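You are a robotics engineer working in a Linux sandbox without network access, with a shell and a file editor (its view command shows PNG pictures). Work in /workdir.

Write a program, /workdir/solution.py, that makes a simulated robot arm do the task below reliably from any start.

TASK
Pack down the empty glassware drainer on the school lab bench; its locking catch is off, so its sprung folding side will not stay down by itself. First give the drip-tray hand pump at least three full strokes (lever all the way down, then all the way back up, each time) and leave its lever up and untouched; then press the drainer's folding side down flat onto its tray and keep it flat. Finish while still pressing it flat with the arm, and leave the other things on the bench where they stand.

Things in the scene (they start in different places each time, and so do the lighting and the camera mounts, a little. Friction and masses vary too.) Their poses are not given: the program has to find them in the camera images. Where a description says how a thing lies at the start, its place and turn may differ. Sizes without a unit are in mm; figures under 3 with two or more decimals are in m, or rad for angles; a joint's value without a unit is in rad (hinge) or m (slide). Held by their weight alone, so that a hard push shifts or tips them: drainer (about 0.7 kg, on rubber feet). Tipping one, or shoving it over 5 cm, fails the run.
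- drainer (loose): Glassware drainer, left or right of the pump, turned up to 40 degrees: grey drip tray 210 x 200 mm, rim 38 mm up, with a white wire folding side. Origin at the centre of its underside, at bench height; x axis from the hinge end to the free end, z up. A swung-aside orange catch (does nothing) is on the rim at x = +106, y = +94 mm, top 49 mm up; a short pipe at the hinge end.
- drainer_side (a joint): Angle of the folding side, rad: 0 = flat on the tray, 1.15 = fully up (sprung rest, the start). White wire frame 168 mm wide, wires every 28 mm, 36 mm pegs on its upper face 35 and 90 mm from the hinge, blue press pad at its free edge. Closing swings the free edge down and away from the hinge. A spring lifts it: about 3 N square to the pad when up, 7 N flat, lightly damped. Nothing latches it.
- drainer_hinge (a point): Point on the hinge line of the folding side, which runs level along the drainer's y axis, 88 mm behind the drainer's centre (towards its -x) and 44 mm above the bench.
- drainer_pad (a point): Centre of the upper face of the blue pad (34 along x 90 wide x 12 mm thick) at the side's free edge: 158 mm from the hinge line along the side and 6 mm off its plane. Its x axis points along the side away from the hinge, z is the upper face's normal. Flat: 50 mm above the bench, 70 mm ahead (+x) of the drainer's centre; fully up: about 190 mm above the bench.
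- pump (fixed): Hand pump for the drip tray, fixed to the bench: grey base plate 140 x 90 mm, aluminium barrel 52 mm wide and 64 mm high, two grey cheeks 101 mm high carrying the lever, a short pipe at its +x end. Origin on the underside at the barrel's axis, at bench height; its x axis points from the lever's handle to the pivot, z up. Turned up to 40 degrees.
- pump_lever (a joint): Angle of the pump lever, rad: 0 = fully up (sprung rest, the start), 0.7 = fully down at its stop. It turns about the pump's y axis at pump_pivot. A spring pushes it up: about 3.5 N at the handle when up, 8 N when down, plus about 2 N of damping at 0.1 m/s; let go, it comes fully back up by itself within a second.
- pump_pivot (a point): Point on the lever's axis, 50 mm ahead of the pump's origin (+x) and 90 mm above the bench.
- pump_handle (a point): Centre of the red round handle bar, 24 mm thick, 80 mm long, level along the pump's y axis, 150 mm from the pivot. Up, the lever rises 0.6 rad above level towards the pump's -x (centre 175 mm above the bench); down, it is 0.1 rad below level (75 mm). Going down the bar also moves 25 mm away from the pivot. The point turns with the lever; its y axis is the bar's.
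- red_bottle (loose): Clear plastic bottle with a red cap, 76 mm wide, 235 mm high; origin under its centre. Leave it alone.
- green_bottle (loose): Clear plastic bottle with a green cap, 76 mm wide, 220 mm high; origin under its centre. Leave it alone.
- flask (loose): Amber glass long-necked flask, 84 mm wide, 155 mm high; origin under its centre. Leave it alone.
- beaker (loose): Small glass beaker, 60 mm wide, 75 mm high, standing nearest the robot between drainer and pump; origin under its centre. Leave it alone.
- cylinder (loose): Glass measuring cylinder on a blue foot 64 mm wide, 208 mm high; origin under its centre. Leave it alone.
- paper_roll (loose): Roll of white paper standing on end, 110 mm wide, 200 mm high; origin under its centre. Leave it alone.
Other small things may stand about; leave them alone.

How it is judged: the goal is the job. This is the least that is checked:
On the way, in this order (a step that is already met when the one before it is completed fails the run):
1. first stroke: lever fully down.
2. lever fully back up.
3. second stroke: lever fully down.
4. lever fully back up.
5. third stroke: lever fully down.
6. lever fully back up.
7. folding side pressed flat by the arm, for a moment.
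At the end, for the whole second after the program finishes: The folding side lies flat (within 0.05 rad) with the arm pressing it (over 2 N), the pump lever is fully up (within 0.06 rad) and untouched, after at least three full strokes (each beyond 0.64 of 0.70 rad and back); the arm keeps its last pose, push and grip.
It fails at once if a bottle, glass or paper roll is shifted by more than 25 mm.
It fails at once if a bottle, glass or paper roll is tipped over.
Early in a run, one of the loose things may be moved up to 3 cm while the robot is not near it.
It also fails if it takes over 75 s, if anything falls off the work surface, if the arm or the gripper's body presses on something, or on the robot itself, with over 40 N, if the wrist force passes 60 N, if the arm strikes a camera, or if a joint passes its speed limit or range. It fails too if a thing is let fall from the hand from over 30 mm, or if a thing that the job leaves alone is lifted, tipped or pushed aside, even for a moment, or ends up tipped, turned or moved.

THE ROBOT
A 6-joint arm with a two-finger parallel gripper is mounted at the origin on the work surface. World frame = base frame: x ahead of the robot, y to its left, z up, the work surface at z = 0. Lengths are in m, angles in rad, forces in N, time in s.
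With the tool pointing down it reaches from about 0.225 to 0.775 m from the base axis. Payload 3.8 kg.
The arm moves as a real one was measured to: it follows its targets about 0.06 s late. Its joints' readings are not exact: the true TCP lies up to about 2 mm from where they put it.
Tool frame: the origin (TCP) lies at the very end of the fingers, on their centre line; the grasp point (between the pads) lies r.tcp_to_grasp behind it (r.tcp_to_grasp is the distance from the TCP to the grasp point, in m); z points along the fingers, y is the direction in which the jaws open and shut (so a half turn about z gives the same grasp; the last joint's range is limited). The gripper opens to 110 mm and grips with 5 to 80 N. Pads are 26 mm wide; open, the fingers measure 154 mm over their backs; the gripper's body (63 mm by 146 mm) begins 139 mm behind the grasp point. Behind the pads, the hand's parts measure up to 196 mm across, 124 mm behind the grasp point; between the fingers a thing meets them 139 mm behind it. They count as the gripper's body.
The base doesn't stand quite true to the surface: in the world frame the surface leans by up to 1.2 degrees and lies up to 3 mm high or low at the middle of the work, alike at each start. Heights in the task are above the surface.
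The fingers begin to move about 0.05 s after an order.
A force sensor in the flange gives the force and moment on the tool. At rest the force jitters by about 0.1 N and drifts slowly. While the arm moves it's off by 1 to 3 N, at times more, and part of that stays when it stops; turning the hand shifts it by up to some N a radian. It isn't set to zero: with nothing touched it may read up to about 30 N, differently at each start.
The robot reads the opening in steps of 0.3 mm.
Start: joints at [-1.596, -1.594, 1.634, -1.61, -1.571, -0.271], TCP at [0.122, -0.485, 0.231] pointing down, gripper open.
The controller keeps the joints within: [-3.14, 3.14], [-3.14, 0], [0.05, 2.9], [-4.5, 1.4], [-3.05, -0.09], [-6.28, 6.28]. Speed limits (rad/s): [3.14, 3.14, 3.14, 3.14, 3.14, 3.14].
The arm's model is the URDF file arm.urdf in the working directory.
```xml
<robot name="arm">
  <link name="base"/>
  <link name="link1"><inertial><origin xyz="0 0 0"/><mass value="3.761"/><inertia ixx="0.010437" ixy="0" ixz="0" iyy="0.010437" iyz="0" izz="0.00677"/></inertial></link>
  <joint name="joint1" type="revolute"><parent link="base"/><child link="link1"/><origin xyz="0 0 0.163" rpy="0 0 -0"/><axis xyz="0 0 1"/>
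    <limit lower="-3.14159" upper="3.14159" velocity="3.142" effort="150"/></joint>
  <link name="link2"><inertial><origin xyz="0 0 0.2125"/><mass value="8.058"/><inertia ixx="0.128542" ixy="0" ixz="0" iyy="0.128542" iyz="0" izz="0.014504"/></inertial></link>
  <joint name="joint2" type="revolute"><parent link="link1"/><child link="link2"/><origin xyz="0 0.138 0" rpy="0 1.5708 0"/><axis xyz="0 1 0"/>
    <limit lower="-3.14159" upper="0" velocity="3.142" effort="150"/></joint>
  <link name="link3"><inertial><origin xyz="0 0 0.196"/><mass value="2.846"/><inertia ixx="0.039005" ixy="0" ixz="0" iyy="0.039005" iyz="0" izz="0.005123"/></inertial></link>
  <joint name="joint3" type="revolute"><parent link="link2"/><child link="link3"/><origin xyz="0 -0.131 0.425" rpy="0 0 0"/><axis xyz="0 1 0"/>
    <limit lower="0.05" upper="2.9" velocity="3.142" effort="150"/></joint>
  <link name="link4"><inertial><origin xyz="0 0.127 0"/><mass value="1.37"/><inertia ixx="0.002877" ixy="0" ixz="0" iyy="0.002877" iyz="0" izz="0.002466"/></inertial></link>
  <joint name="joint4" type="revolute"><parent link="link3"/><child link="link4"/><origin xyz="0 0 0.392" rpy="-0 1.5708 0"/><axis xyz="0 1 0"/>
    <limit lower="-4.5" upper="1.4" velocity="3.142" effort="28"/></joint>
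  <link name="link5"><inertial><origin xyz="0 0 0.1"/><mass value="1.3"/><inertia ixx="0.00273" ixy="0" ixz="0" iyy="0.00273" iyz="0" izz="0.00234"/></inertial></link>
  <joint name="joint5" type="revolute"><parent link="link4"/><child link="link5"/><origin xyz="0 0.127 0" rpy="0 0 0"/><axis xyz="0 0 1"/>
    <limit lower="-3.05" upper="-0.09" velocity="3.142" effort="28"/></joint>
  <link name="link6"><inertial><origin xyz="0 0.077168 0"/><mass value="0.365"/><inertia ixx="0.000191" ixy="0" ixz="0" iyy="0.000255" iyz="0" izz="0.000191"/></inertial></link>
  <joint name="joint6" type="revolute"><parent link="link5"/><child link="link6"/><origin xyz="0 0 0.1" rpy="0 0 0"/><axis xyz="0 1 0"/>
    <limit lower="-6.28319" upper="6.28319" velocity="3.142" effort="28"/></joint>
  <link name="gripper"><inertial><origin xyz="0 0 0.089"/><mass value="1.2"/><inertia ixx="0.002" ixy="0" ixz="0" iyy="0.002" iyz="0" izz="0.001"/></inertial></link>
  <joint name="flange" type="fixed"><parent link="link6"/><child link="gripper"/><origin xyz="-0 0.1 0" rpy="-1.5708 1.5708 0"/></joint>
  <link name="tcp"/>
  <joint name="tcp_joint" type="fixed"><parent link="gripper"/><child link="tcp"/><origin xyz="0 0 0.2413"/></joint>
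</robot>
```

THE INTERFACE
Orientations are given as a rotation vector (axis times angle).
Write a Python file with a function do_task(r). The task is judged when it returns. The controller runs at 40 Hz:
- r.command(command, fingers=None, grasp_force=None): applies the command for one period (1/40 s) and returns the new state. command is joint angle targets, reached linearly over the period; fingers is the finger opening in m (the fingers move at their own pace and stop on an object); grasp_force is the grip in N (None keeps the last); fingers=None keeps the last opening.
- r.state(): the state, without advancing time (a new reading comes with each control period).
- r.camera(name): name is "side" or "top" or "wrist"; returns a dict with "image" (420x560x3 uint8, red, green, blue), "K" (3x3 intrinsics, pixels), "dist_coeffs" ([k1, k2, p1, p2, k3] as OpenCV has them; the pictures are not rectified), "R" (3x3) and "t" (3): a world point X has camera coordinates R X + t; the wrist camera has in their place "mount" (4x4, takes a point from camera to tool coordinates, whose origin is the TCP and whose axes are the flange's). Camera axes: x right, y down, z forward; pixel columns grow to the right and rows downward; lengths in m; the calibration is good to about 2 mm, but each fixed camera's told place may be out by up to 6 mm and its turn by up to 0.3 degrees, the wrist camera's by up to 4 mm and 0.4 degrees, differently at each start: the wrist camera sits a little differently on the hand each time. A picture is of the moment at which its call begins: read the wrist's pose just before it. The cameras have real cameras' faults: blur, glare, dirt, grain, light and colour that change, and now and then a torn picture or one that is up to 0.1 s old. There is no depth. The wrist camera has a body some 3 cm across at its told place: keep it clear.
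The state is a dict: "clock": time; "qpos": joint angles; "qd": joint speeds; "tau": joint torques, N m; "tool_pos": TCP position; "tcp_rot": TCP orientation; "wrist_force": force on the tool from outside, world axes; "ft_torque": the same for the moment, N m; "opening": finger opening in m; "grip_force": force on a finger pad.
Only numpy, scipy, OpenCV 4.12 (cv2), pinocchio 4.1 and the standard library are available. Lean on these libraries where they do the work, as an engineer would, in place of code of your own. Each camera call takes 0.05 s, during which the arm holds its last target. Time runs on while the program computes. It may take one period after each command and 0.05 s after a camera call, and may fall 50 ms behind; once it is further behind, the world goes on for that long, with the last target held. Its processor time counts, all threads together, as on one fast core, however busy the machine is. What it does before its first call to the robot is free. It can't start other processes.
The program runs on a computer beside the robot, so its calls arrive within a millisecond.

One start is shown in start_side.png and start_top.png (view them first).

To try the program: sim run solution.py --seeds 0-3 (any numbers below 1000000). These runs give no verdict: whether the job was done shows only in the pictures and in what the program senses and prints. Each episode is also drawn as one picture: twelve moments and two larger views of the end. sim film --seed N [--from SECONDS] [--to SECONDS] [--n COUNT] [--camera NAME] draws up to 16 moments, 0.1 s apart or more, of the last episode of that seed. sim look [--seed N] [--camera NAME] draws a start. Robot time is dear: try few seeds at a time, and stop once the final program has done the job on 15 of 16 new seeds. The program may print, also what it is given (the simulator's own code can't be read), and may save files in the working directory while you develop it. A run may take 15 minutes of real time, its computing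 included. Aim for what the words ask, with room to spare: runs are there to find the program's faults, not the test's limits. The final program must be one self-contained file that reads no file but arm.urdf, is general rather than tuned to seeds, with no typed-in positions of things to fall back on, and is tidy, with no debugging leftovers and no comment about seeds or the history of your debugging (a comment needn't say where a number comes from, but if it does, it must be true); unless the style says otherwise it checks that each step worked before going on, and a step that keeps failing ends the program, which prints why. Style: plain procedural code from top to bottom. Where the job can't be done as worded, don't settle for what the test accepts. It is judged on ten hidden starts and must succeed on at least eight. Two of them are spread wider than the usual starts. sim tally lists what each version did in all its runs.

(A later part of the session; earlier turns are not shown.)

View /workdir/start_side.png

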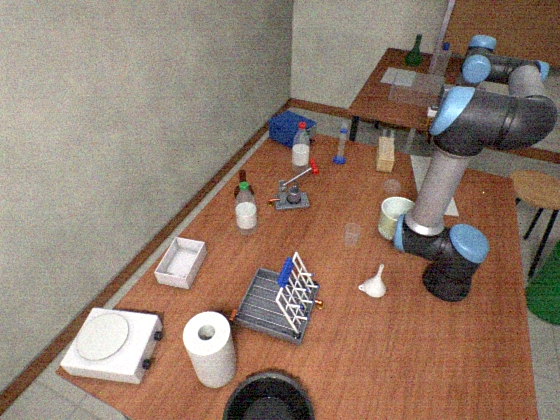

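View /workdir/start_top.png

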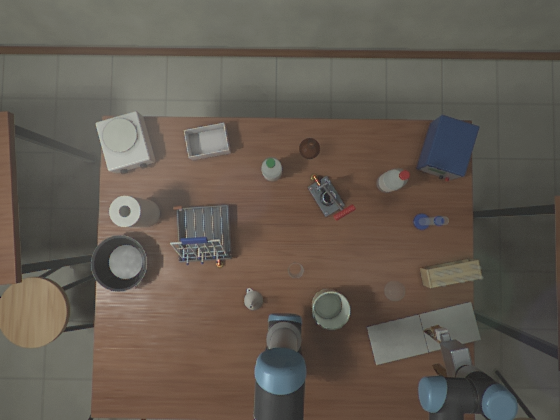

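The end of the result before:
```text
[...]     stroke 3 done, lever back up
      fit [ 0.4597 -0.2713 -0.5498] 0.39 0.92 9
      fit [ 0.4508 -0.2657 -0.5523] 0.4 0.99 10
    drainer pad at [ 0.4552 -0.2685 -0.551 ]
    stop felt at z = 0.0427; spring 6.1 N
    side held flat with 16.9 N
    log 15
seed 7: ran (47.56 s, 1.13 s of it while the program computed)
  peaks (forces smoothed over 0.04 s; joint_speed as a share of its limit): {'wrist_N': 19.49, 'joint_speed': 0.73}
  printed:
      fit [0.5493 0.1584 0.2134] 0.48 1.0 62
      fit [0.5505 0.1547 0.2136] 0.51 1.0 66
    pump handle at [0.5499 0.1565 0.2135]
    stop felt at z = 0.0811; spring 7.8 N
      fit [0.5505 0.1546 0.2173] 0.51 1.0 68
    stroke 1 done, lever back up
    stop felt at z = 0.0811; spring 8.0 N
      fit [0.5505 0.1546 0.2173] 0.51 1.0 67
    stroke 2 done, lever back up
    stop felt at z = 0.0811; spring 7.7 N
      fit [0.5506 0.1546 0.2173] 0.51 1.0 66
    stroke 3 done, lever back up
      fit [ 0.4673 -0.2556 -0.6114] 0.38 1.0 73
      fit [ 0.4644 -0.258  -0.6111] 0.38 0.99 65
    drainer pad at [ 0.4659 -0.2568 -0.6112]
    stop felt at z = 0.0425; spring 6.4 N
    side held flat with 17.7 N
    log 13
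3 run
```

```bash
cd /workdir; ls pics d; python3 -c "
import cv2,numpy as np,glob
cv2.imwrite('m.png',np.vstack([np.hstack([np.clip(i[:,:560]*(90/i[:,:560].mean()),0,255),i[:,560:]]) for i in map(cv2.imread,['d/end_13.png','d/end_15.png','d/end_16.png'])]))"; sim film --seed 1 --from 41 --to 48 --n 12 --camera side
```

View /workdir/m.png

```text
d:
end_11.png
end_13.png
end_15.png
end_16.png
g0_0.pk
g0_1.pk
g0_2.pk
g0_3.pk
g0_4.pk
g0_5.pk
g0_6.pk
g1_10.pk
g1_7.pk
g1_8.pk
g1_9.pk
log_11.npy
log_13.npy
log_15.npy
log_16.npy

pics:
film_11_1.png
film_11_2.png
film_11_5.png
film_11_7.png
film_12_2.png
film_15_1.png
film_15_5.png
film_15_7.png
look_1.png
look_2.png
look_3.png
look_4.png
look_5.png
look_6.png
look_7.png
picture: /workdir/pics/part_0_1.png
[ WARN:0@0.113] global loadsave.cpp:1063 imwrite_ Unsupported depth image for selected encoder is fallbacked to CV_8U.
```

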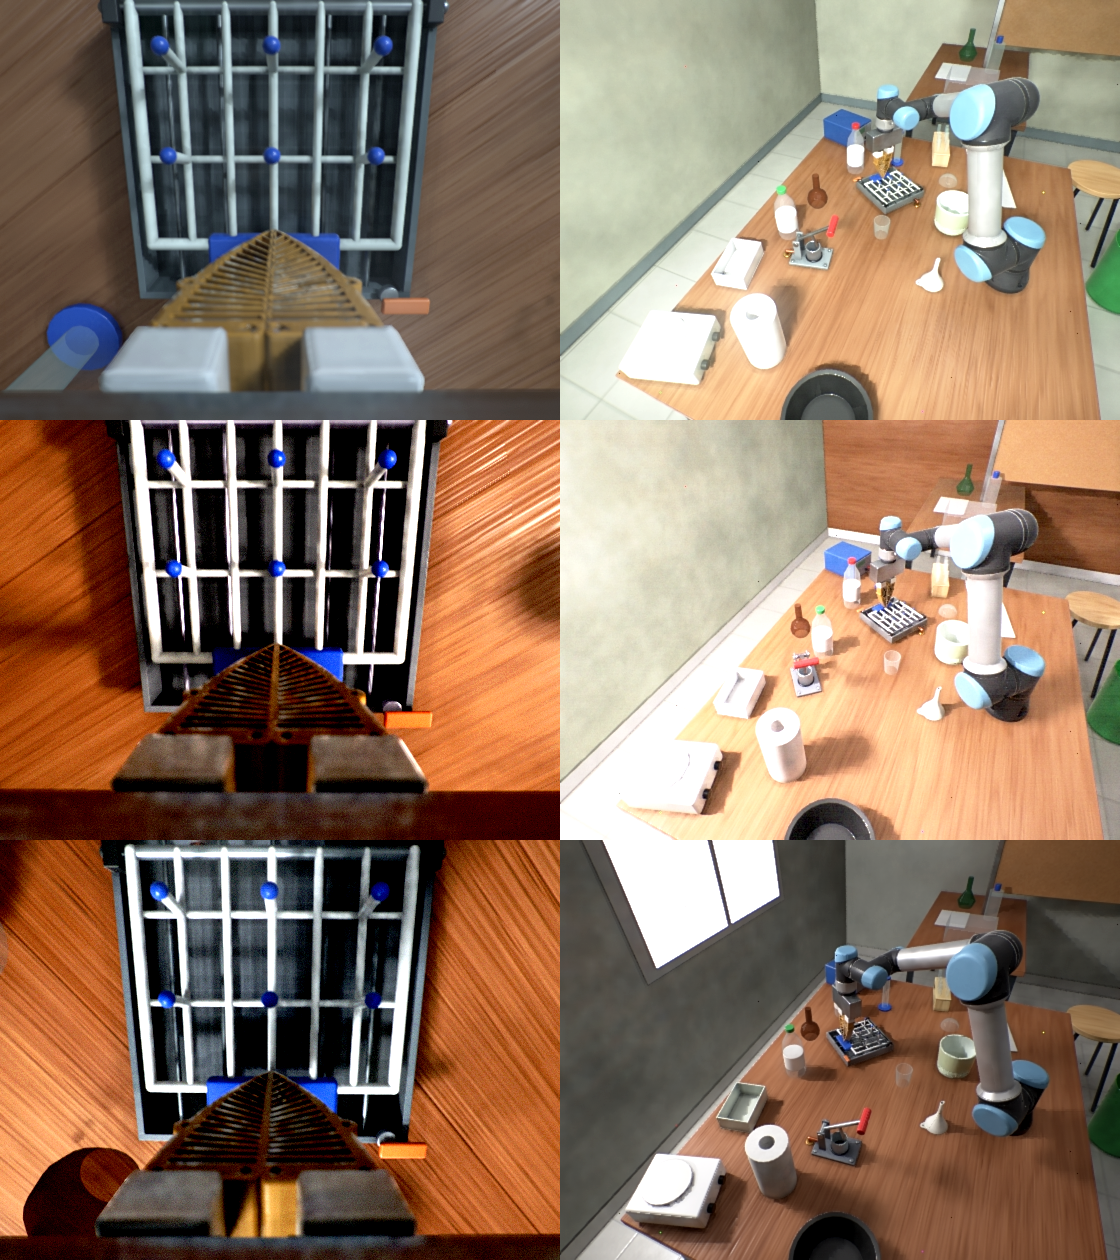

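```bash
cd /workdir; sim run solution.py --seeds 100-107 | grep -v -E "drawn|printed|done, lever"
```

```text
seed 100: ran (46.63 s, 1.53 s of it while the program computed)
  peaks (forces smoothed over 0.04 s; joint_speed as a share of its limit): {'wrist_N': 19.54, 'joint_speed': 0.72}
    pump handle at [ 0.5323 -0.3763  0.6308]
    stop felt at z = 0.0769; spring 7.6 N
    stop felt at z = 0.0766; spring 7.5 N
    stop felt at z = 0.0769; spring 7.5 N
    drainer pad at [ 0.5474  0.1462 -0.579 ]
    stop felt at z = 0.0455; spring 6.6 N
    side held flat with 16.9 N
seed 101: ran (48.9 s, 1.52 s of it while the program computed)
  peaks (forces smoothed over 0.04 s; joint_speed as a share of its limit): {'wrist_N': 21.03, 'joint_speed': 0.72}
    pump handle at [0.3792 0.2036 0.1455]
    stop felt at z = 0.0818; spring 7.3 N
    stop felt at z = 0.0821; spring 7.4 N
    stop felt at z = 0.0821; spring 7.2 N
    drainer pad at [ 0.5037 -0.1888  0.4688]
    stop felt at z = 0.0437; spring 6.8 N
    side held flat with 17.4 N
seed 102: ran (45.94 s, 1.59 s of it while the program computed)
  peaks (forces smoothed over 0.04 s; joint_speed as a share of its limit): {'wrist_N': 20.33, 'joint_speed': 0.72}
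    pump handle at [ 0.394  -0.159   0.0818]
    stop felt at z = 0.0793; spring 7.5 N
    stop felt at z = 0.0796; spring 8.0 N
    stop felt at z = 0.0793; spring 7.8 N
    drainer pad at [ 0.398   0.3093 -0.2858]
    stop felt at z = 0.0472; spring 6.2 N
    side held flat with 17.6 N
seed 103: ran (49.03 s, 1.56 s of it while the program computed)
  peaks (forces smoothed over 0.04 s; joint_speed as a share of its limit): {'wrist_N': 19.35, 'joint_speed': 0.72}
    pump handle at [ 0.5401  0.1686 -0.1165]
    stop felt at z = 0.0811; spring 7.8 N
    stop felt at z = 0.0811; spring 7.8 N
    stop felt at z = 0.0811; spring 7.3 N
    drainer pad at [ 0.4565 -0.2977  0.1657]
    stop felt at z = 0.0430; spring 6.9 N
    side held flat with 17.4 N
seed 104: ran (46.27 s, 1.64 s of it while the program computed)
  peaks (forces smoothed over 0.04 s; joint_speed as a share of its limit): {'wrist_N': 19.67, 'joint_speed': 0.72}
    pump handle at [ 0.4178 -0.2507 -0.0537]
    stop felt at z = 0.0788; spring 8.1 N
    stop felt at z = 0.0788; spring 7.5 N
    stop felt at z = 0.0788; spring 7.5 N
    drainer pad at [ 0.4473  0.1861 -0.4479]
    stop felt at z = 0.0462; spring 6.0 N
    side held flat with 17.1 N
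seed 105: ran (46.68 s, 1.66 s of it while the program computed)
  peaks (forces smoothed over 0.04 s; joint_speed as a share of its limit): {'wrist_N': 19.42, 'joint_speed': 0.72}
    pump handle at [ 0.4906 -0.2575  0.1747]
    stop felt at z = 0.0783; spring 7.7 N
    stop felt at z = 0.0783; spring 7.5 N
    stop felt at z = 0.0783; spring 7.5 N
    drainer pad at [0.5082 0.2859 0.1321]
    stop felt at z = 0.0467; spring 6.3 N
    side held flat with 16.8 N
seed 106: ran (48.88 s, 1.45 s of it while the program computed)
  peaks (forces smoothed over 0.04 s; joint_speed as a share of its limit): {'wrist_N': 20.08, 'joint_speed': 0.72}
    pump handle at [ 0.5795  0.1654 -0.4745]
    stop felt at z = 0.0811; spring 7.8 N
    stop felt at z = 0.0808; spring 7.8 N
    stop felt at z = 0.0811; spring 8.3 N
    drainer pad at [ 0.63   -0.3159 -0.0869]
    stop felt at z = 0.0417; spring 7.0 N
    side held flat with 16.3 N
seed 107: ran (46.48 s, 1.5 s of it while the program computed)
  peaks (forces smoothed over 0.04 s; joint_speed as a share of its limit): {'wrist_N': 19.09, 'joint_speed': 0.72}
    pump handle at [ 0.3812 -0.3092  0.627 ]
    stop felt at z = 0.0781; spring 7.8 N
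    stop felt at z = 0.0781; spring 7.6 N
    stop felt at z = 0.0781; spring 7.9 N
    drainer pad at [0.4475 0.1837 0.2768]
    stop felt at z = 0.0462; spring 6.6 N
    side held flat with 18.5 N
8 run
```

```bash
cd /workdir; sim run solution.py --seeds 108-115 | grep -v -E "drawn|printed"; sim tally; python3 -c "
import cv2,numpy as np,glob
F=sorted((f for f in glob.glob('pics/film_*_1[01][0-9].png')),key=lambda f:f[-7:]);print(F)
I=[cv2.resize(cv2.imread(f)[675:],None,fx=.75,fy=.75,interpolation=cv2.INTER_AREA) for f in F]
for k in (0,1): cv2.imwrite(f'm{k}.png',np.vstack([np.hstack(I[8*k+2*i:8*k+2*i+2]) for i in range(4)]))"
```

View /workdir/m0.png

View /workdir/m1.png

```text
seed 108: ran (46.1 s, 1.6 s of it while the program computed)
  peaks (forces smoothed over 0.04 s; joint_speed as a share of its limit): {'wrist_N': 19.44, 'joint_speed': 0.75}
    pump handle at [ 0.2909 -0.325   0.161 ]
    stop felt at z = 0.0783; spring 7.5 N
    stroke 1 done, lever back up
    stop felt at z = 0.0783; spring 8.3 N
    stroke 2 done, lever back up
    stop felt at z = 0.0783; spring 8.0 N
    stroke 3 done, lever back up
    drainer pad at [ 0.545   0.1314 -0.5915]
    stop felt at z = 0.0455; spring 6.2 N
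    side held flat with 17.0 N
seed 109: ran (48.58 s, 1.48 s of it while the program computed)
  peaks (forces smoothed over 0.04 s; joint_speed as a share of its limit): {'wrist_N': 20.27, 'joint_speed': 0.72}
    pump handle at [ 0.4473  0.2008 -0.1141]
    stop felt at z = 0.0818; spring 7.9 N
    stroke 1 done, lever back up
    stop felt at z = 0.0818; spring 7.8 N
    stroke 2 done, lever back up
    stop felt at z = 0.0816; spring 7.9 N
    stroke 3 done, lever back up
    drainer pad at [ 0.4328 -0.3041 -0.3479]
    stop felt at z = 0.0427; spring 6.7 N
    side held flat with 16.8 N
seed 110: ran (47.75 s, 0.95 s of it while the program computed)
  peaks (forces smoothed over 0.04 s; joint_speed as a share of its limit): {'wrist_N': 19.33, 'joint_speed': 0.72}
    pump handle at [0.5718 0.167  0.1512]
    stop felt at z = 0.0811; spring 7.7 N
    stroke 1 done, lever back up
    stop felt at z = 0.0811; spring 8.3 N
    stroke 2 done, lever back up
    stop felt at z = 0.0811; spring 7.4 N
    stroke 3 done, lever back up
    drainer pad at [ 0.5408 -0.2503 -0.1285]
    stop felt at z = 0.0425; spring 7.1 N
    side held flat with 17.8 N
seed 111: ran (47.4 s, 1.52 s of it while the program computed)
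  peaks (forces smoothed over 0.04 s; joint_speed as a share of its limit): {'wrist_N': 18.64, 'joint_speed': 0.74}
    pump handle at [ 0.568  -0.3761  0.7628]
    stop felt at z = 0.0766; spring 7.7 N
    stroke 1 done, lever back up
    stop felt at z = 0.0769; spring 8.4 N
    stroke 2 done, lever back up
    stop felt at z = 0.0766; spring 7.6 N
    stroke 3 done, lever back up
    drainer pad at [0.4892 0.1272 0.3335]
    stop felt at z = 0.0457; spring 6.7 N
    side held flat with 17.8 N
seed 112: ran (45.77 s, 1.47 s of it while the program computed)
  peaks (forces smoothed over 0.04 s; joint_speed as a share of its limit): {'wrist_N': 20.01, 'joint_speed': 0.72}
    pump handle at [ 0.3726 -0.3103 -0.3921]
    stop felt at z = 0.0786; spring 7.5 N
    stroke 1 done, lever back up
    stop felt at z = 0.0788; spring 7.7 N
    stroke 2 done, lever back up
    stop felt at z = 0.0786; spring 7.7 N
    stroke 3 done, lever back up
    drainer pad at [ 0.4616  0.1666 -0.7316]
    stop felt at z = 0.0460; spring 6.0 N
    side held flat with 17.4 N
seed 113: ran (47.47 s, 1.52 s of it while the program computed)
  peaks (forces smoothed over 0.04 s; joint_speed as a share of its limit): {'wrist_N': 19.79, 'joint_speed': 0.72}
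    pump handle at [ 0.5055 -0.1183 -0.5172]
    stop felt at z = 0.0796; spring 7.8 N
    stroke 1 done, lever back up
    stop felt at z = 0.0796; spring 7.9 N
    stroke 2 done, lever back up
    stop felt at z = 0.0796; spring 7.5 N
    stroke 3 done, lever back up
    drainer pad at [0.5606 0.2184 0.1023]
    stop felt at z = 0.0460; spring 6.5 N
    side held flat with 16.8 N
seed 114: ran (48.78 s, 1.48 s of it while the program computed)
  peaks (forces smoothed over 0.04 s; joint_speed as a share of its limit): {'wrist_N': 19.34, 'joint_speed': 0.72}
    pump handle at [ 0.4664  0.1073 -0.1939]
    stop felt at z = 0.0811; spring 7.6 N
    stroke 1 done, lever back up
    stop felt at z = 0.0811; spring 8.0 N
    stroke 2 done, lever back up
    stop felt at z = 0.0811; spring 7.5 N
    stroke 3 done, lever back up
    drainer pad at [ 0.4247 -0.3359  0.077 ]
    stop felt at z = 0.0427; spring 6.9 N
    side held flat with 17.7 N
seed 115: ran (49.97 s, 1.52 s of it while the program computed)
  peaks (forces smoothed over 0.04 s; joint_speed as a share of its limit): {'wrist_N': 19.3, 'joint_speed': 0.72}
    pump handle at [ 0.5558  0.1503 -0.4453]
    stop felt at z = 0.0811; spring 8.1 N
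    stroke 1 done, lever back up
    stop felt at z = 0.0808; spring 8.3 N
    stroke 2 done, lever back up
    stop felt at z = 0.0808; spring 8.0 N
    stroke 3 done, lever back up
    drainer pad at [ 0.3897 -0.352   0.1312]
    stop felt at z = 0.0430; spring 6.5 N
    side held flat with 17.5 N
8 run
version 1, g0.py: 7 runs, on seeds 1-7; peak wrist force 0 N, highest fall 0 mm, largest shift of a thing to be left alone 0 mm
version 2, g1.py: 4 runs, on seeds 1-2,5,7; peak wrist force 2 N, highest fall 0 mm, largest shift of a thing to be left alone 0 mm
version 3, t.py: 1 runs, on seeds 2; peak wrist force 20 N, highest fall 0 mm, largest shift of a thing to be left alone 0 mm
version 4, t.py: 3 runs, on seeds 1,5,7; peak wrist force 20 N, highest fall 0 mm, largest shift of a thing to be left alone 0 mm
version 5, solution.py as it stands: 16 runs, on seeds 100-115; peak wrist force 21 N, highest fall 0 mm, largest shift of a thing to be left alone 0 mm
['pics/film_23_100.png', 'pics/film_23_101.png', 'pics/film_23_102.png', 'pics/film_23_103.png', 'pics/film_23_104.png', 'pics/film_23_105.png', 'pics/film_23_106.png', 'pics/film_23_107.png', 'pics/film_31_108.png', 'pics/film_31_109.png', 'pics/film_31_110.png', 'pics/film_31_111.png', 'pics/film_31_112.png', 'pics/film_31_113.png', 'pics/film_31_114.png', 'pics/film_31_115.png']
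```

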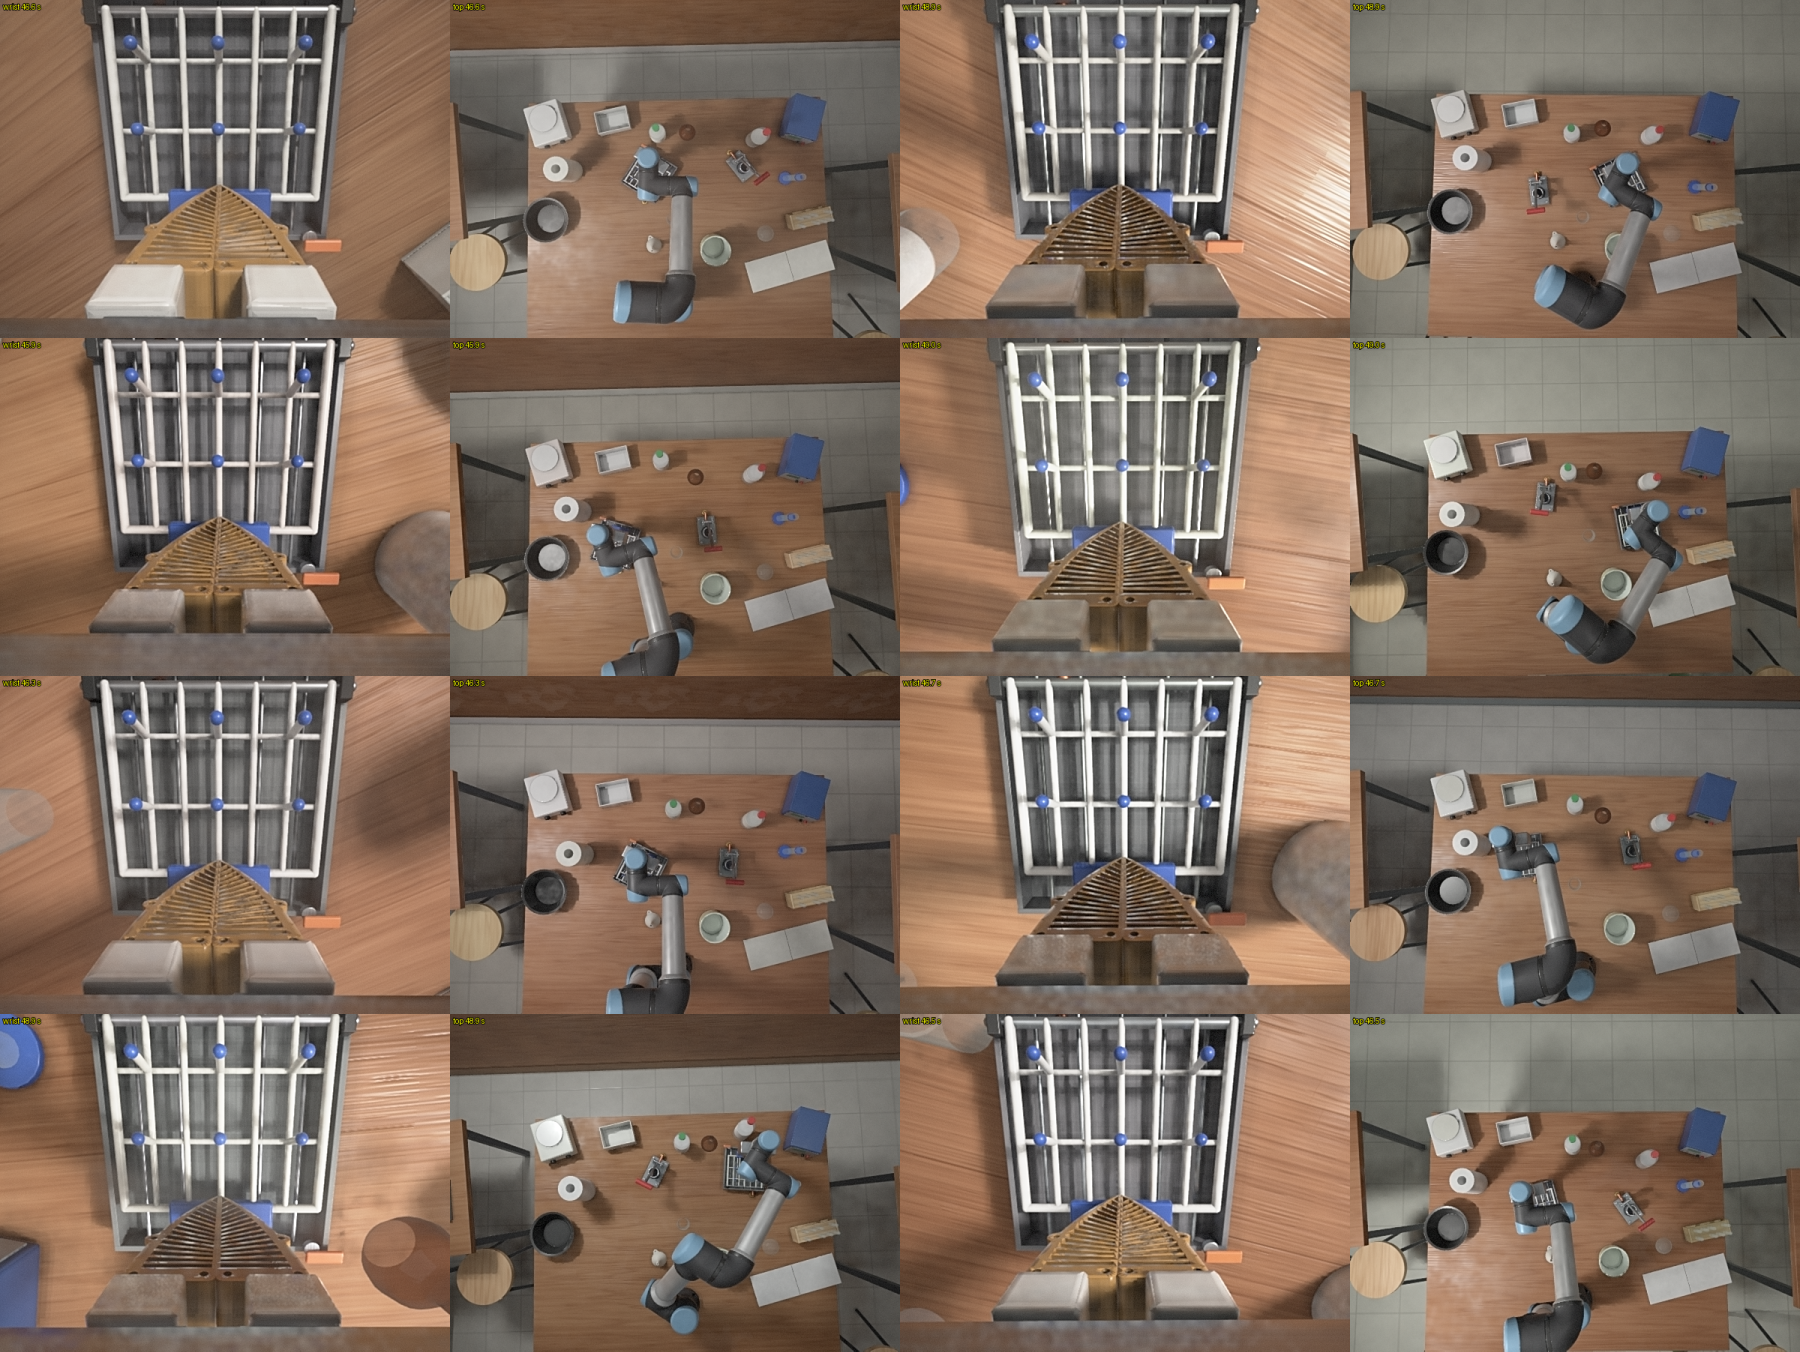

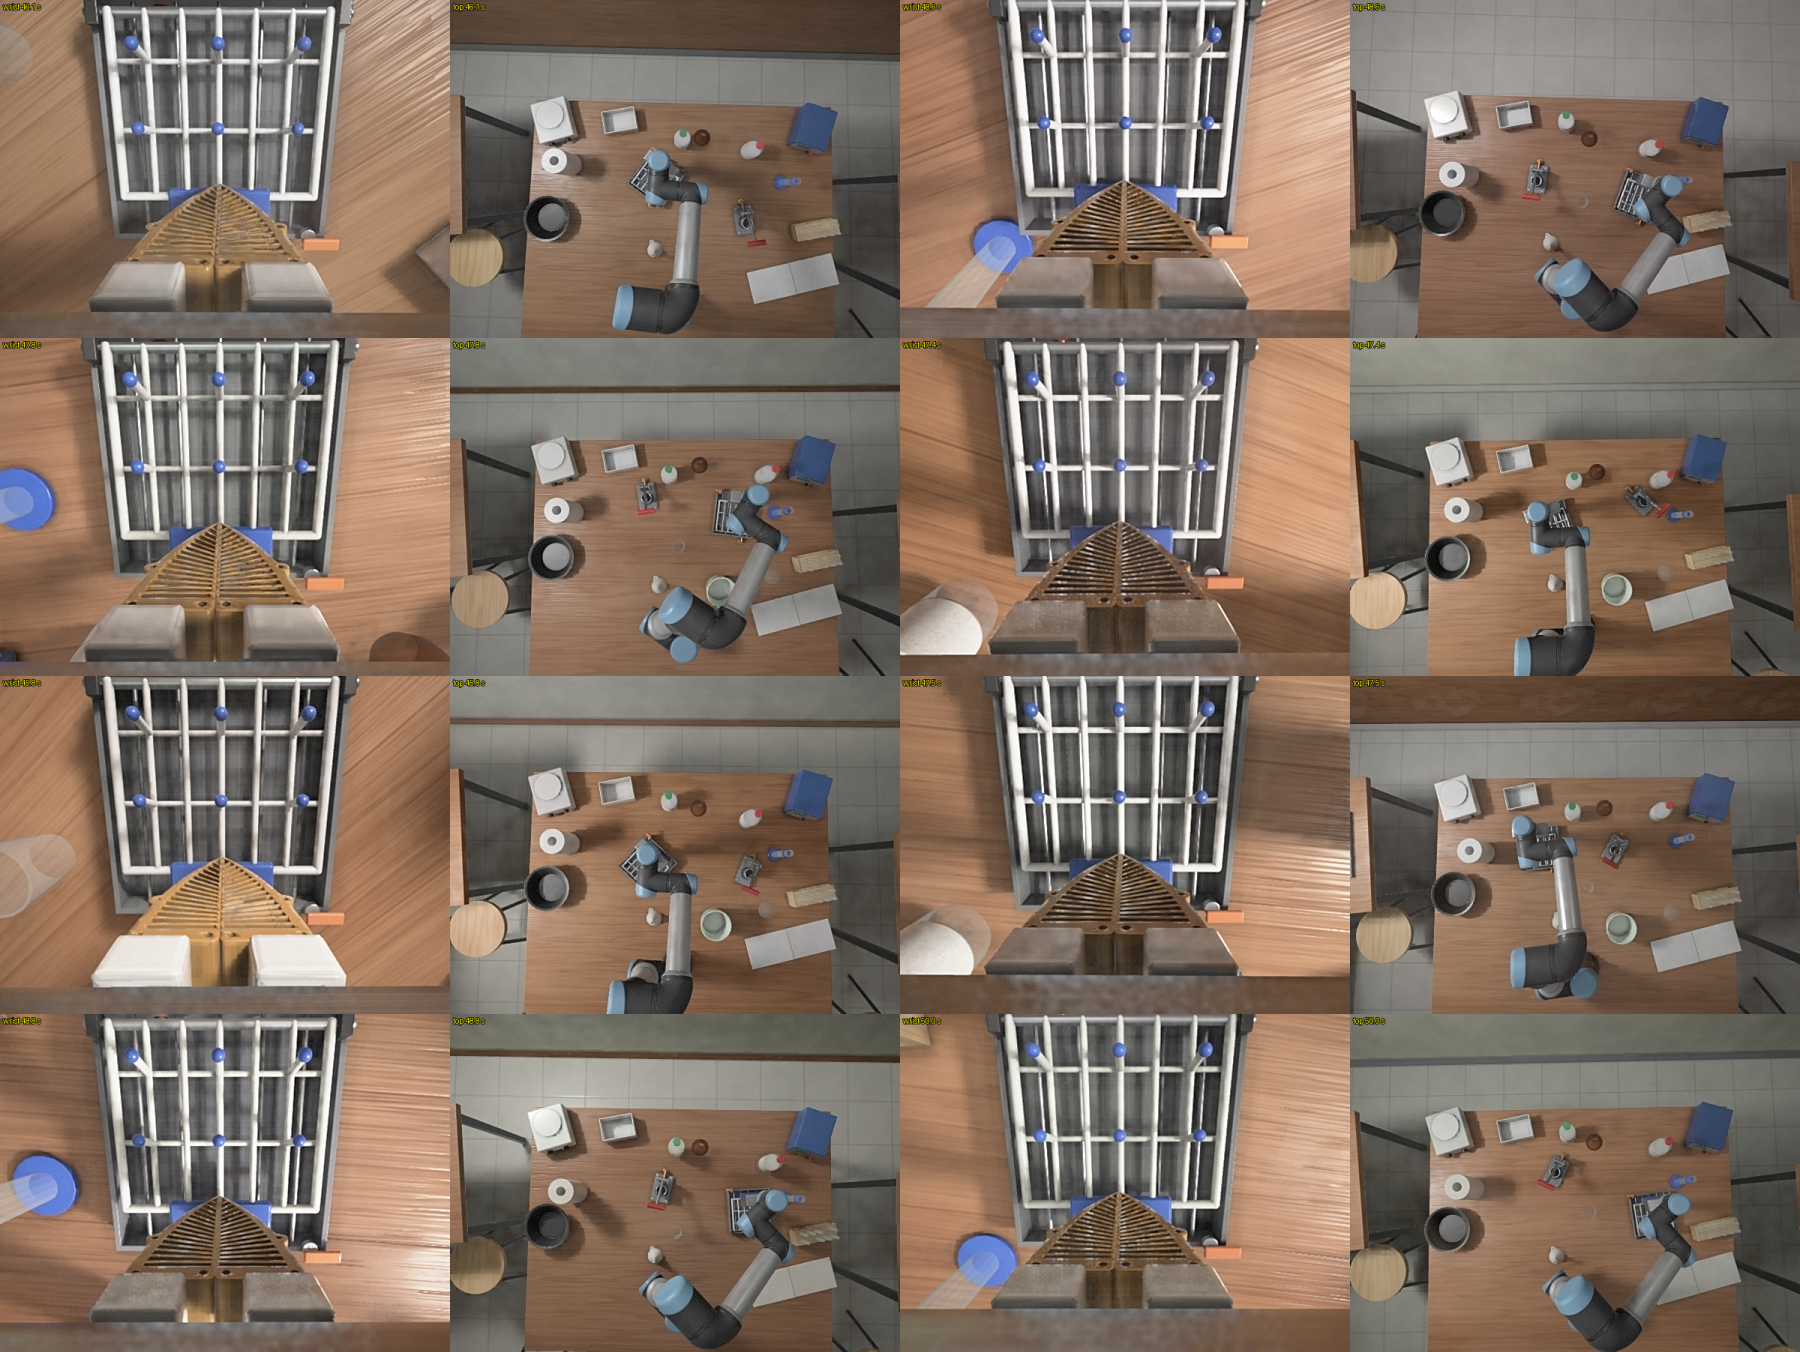

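```bash
cd /workdir; rm -rf d __pycache__ base.py g0.py g1.py t.py v.py l.py wrap.txt m.png m0.png m1.png; ls; sim tally solution.py
```

```text
arm.urdf
pics
solution.py
start_side.png
start_top.png
version 1, g0.py: 7 runs, on seeds 1-7; peak wrist force 0 N, highest fall 0 mm, largest shift of a thing to be left alone 0 mm
version 2, g1.py: 4 runs, on seeds 1-2,5,7; peak wrist force 2 N, highest fall 0 mm, largest shift of a thing to be left alone 0 mm
version 3, t.py: 1 runs, on seeds 2; peak wrist force 20 N, highest fall 0 mm, largest shift of a thing to be left alone 0 mm
version 4, t.py: 3 runs, on seeds 1,5,7; peak wrist force 20 N, highest fall 0 mm, largest shift of a thing to be left alone 0 mm
version 5, solution.py as it stands: 16 runs, on seeds 100-115; peak wrist force 21 N, highest fall 0 mm, largest shift of a thing to be left alone 0 mm
```

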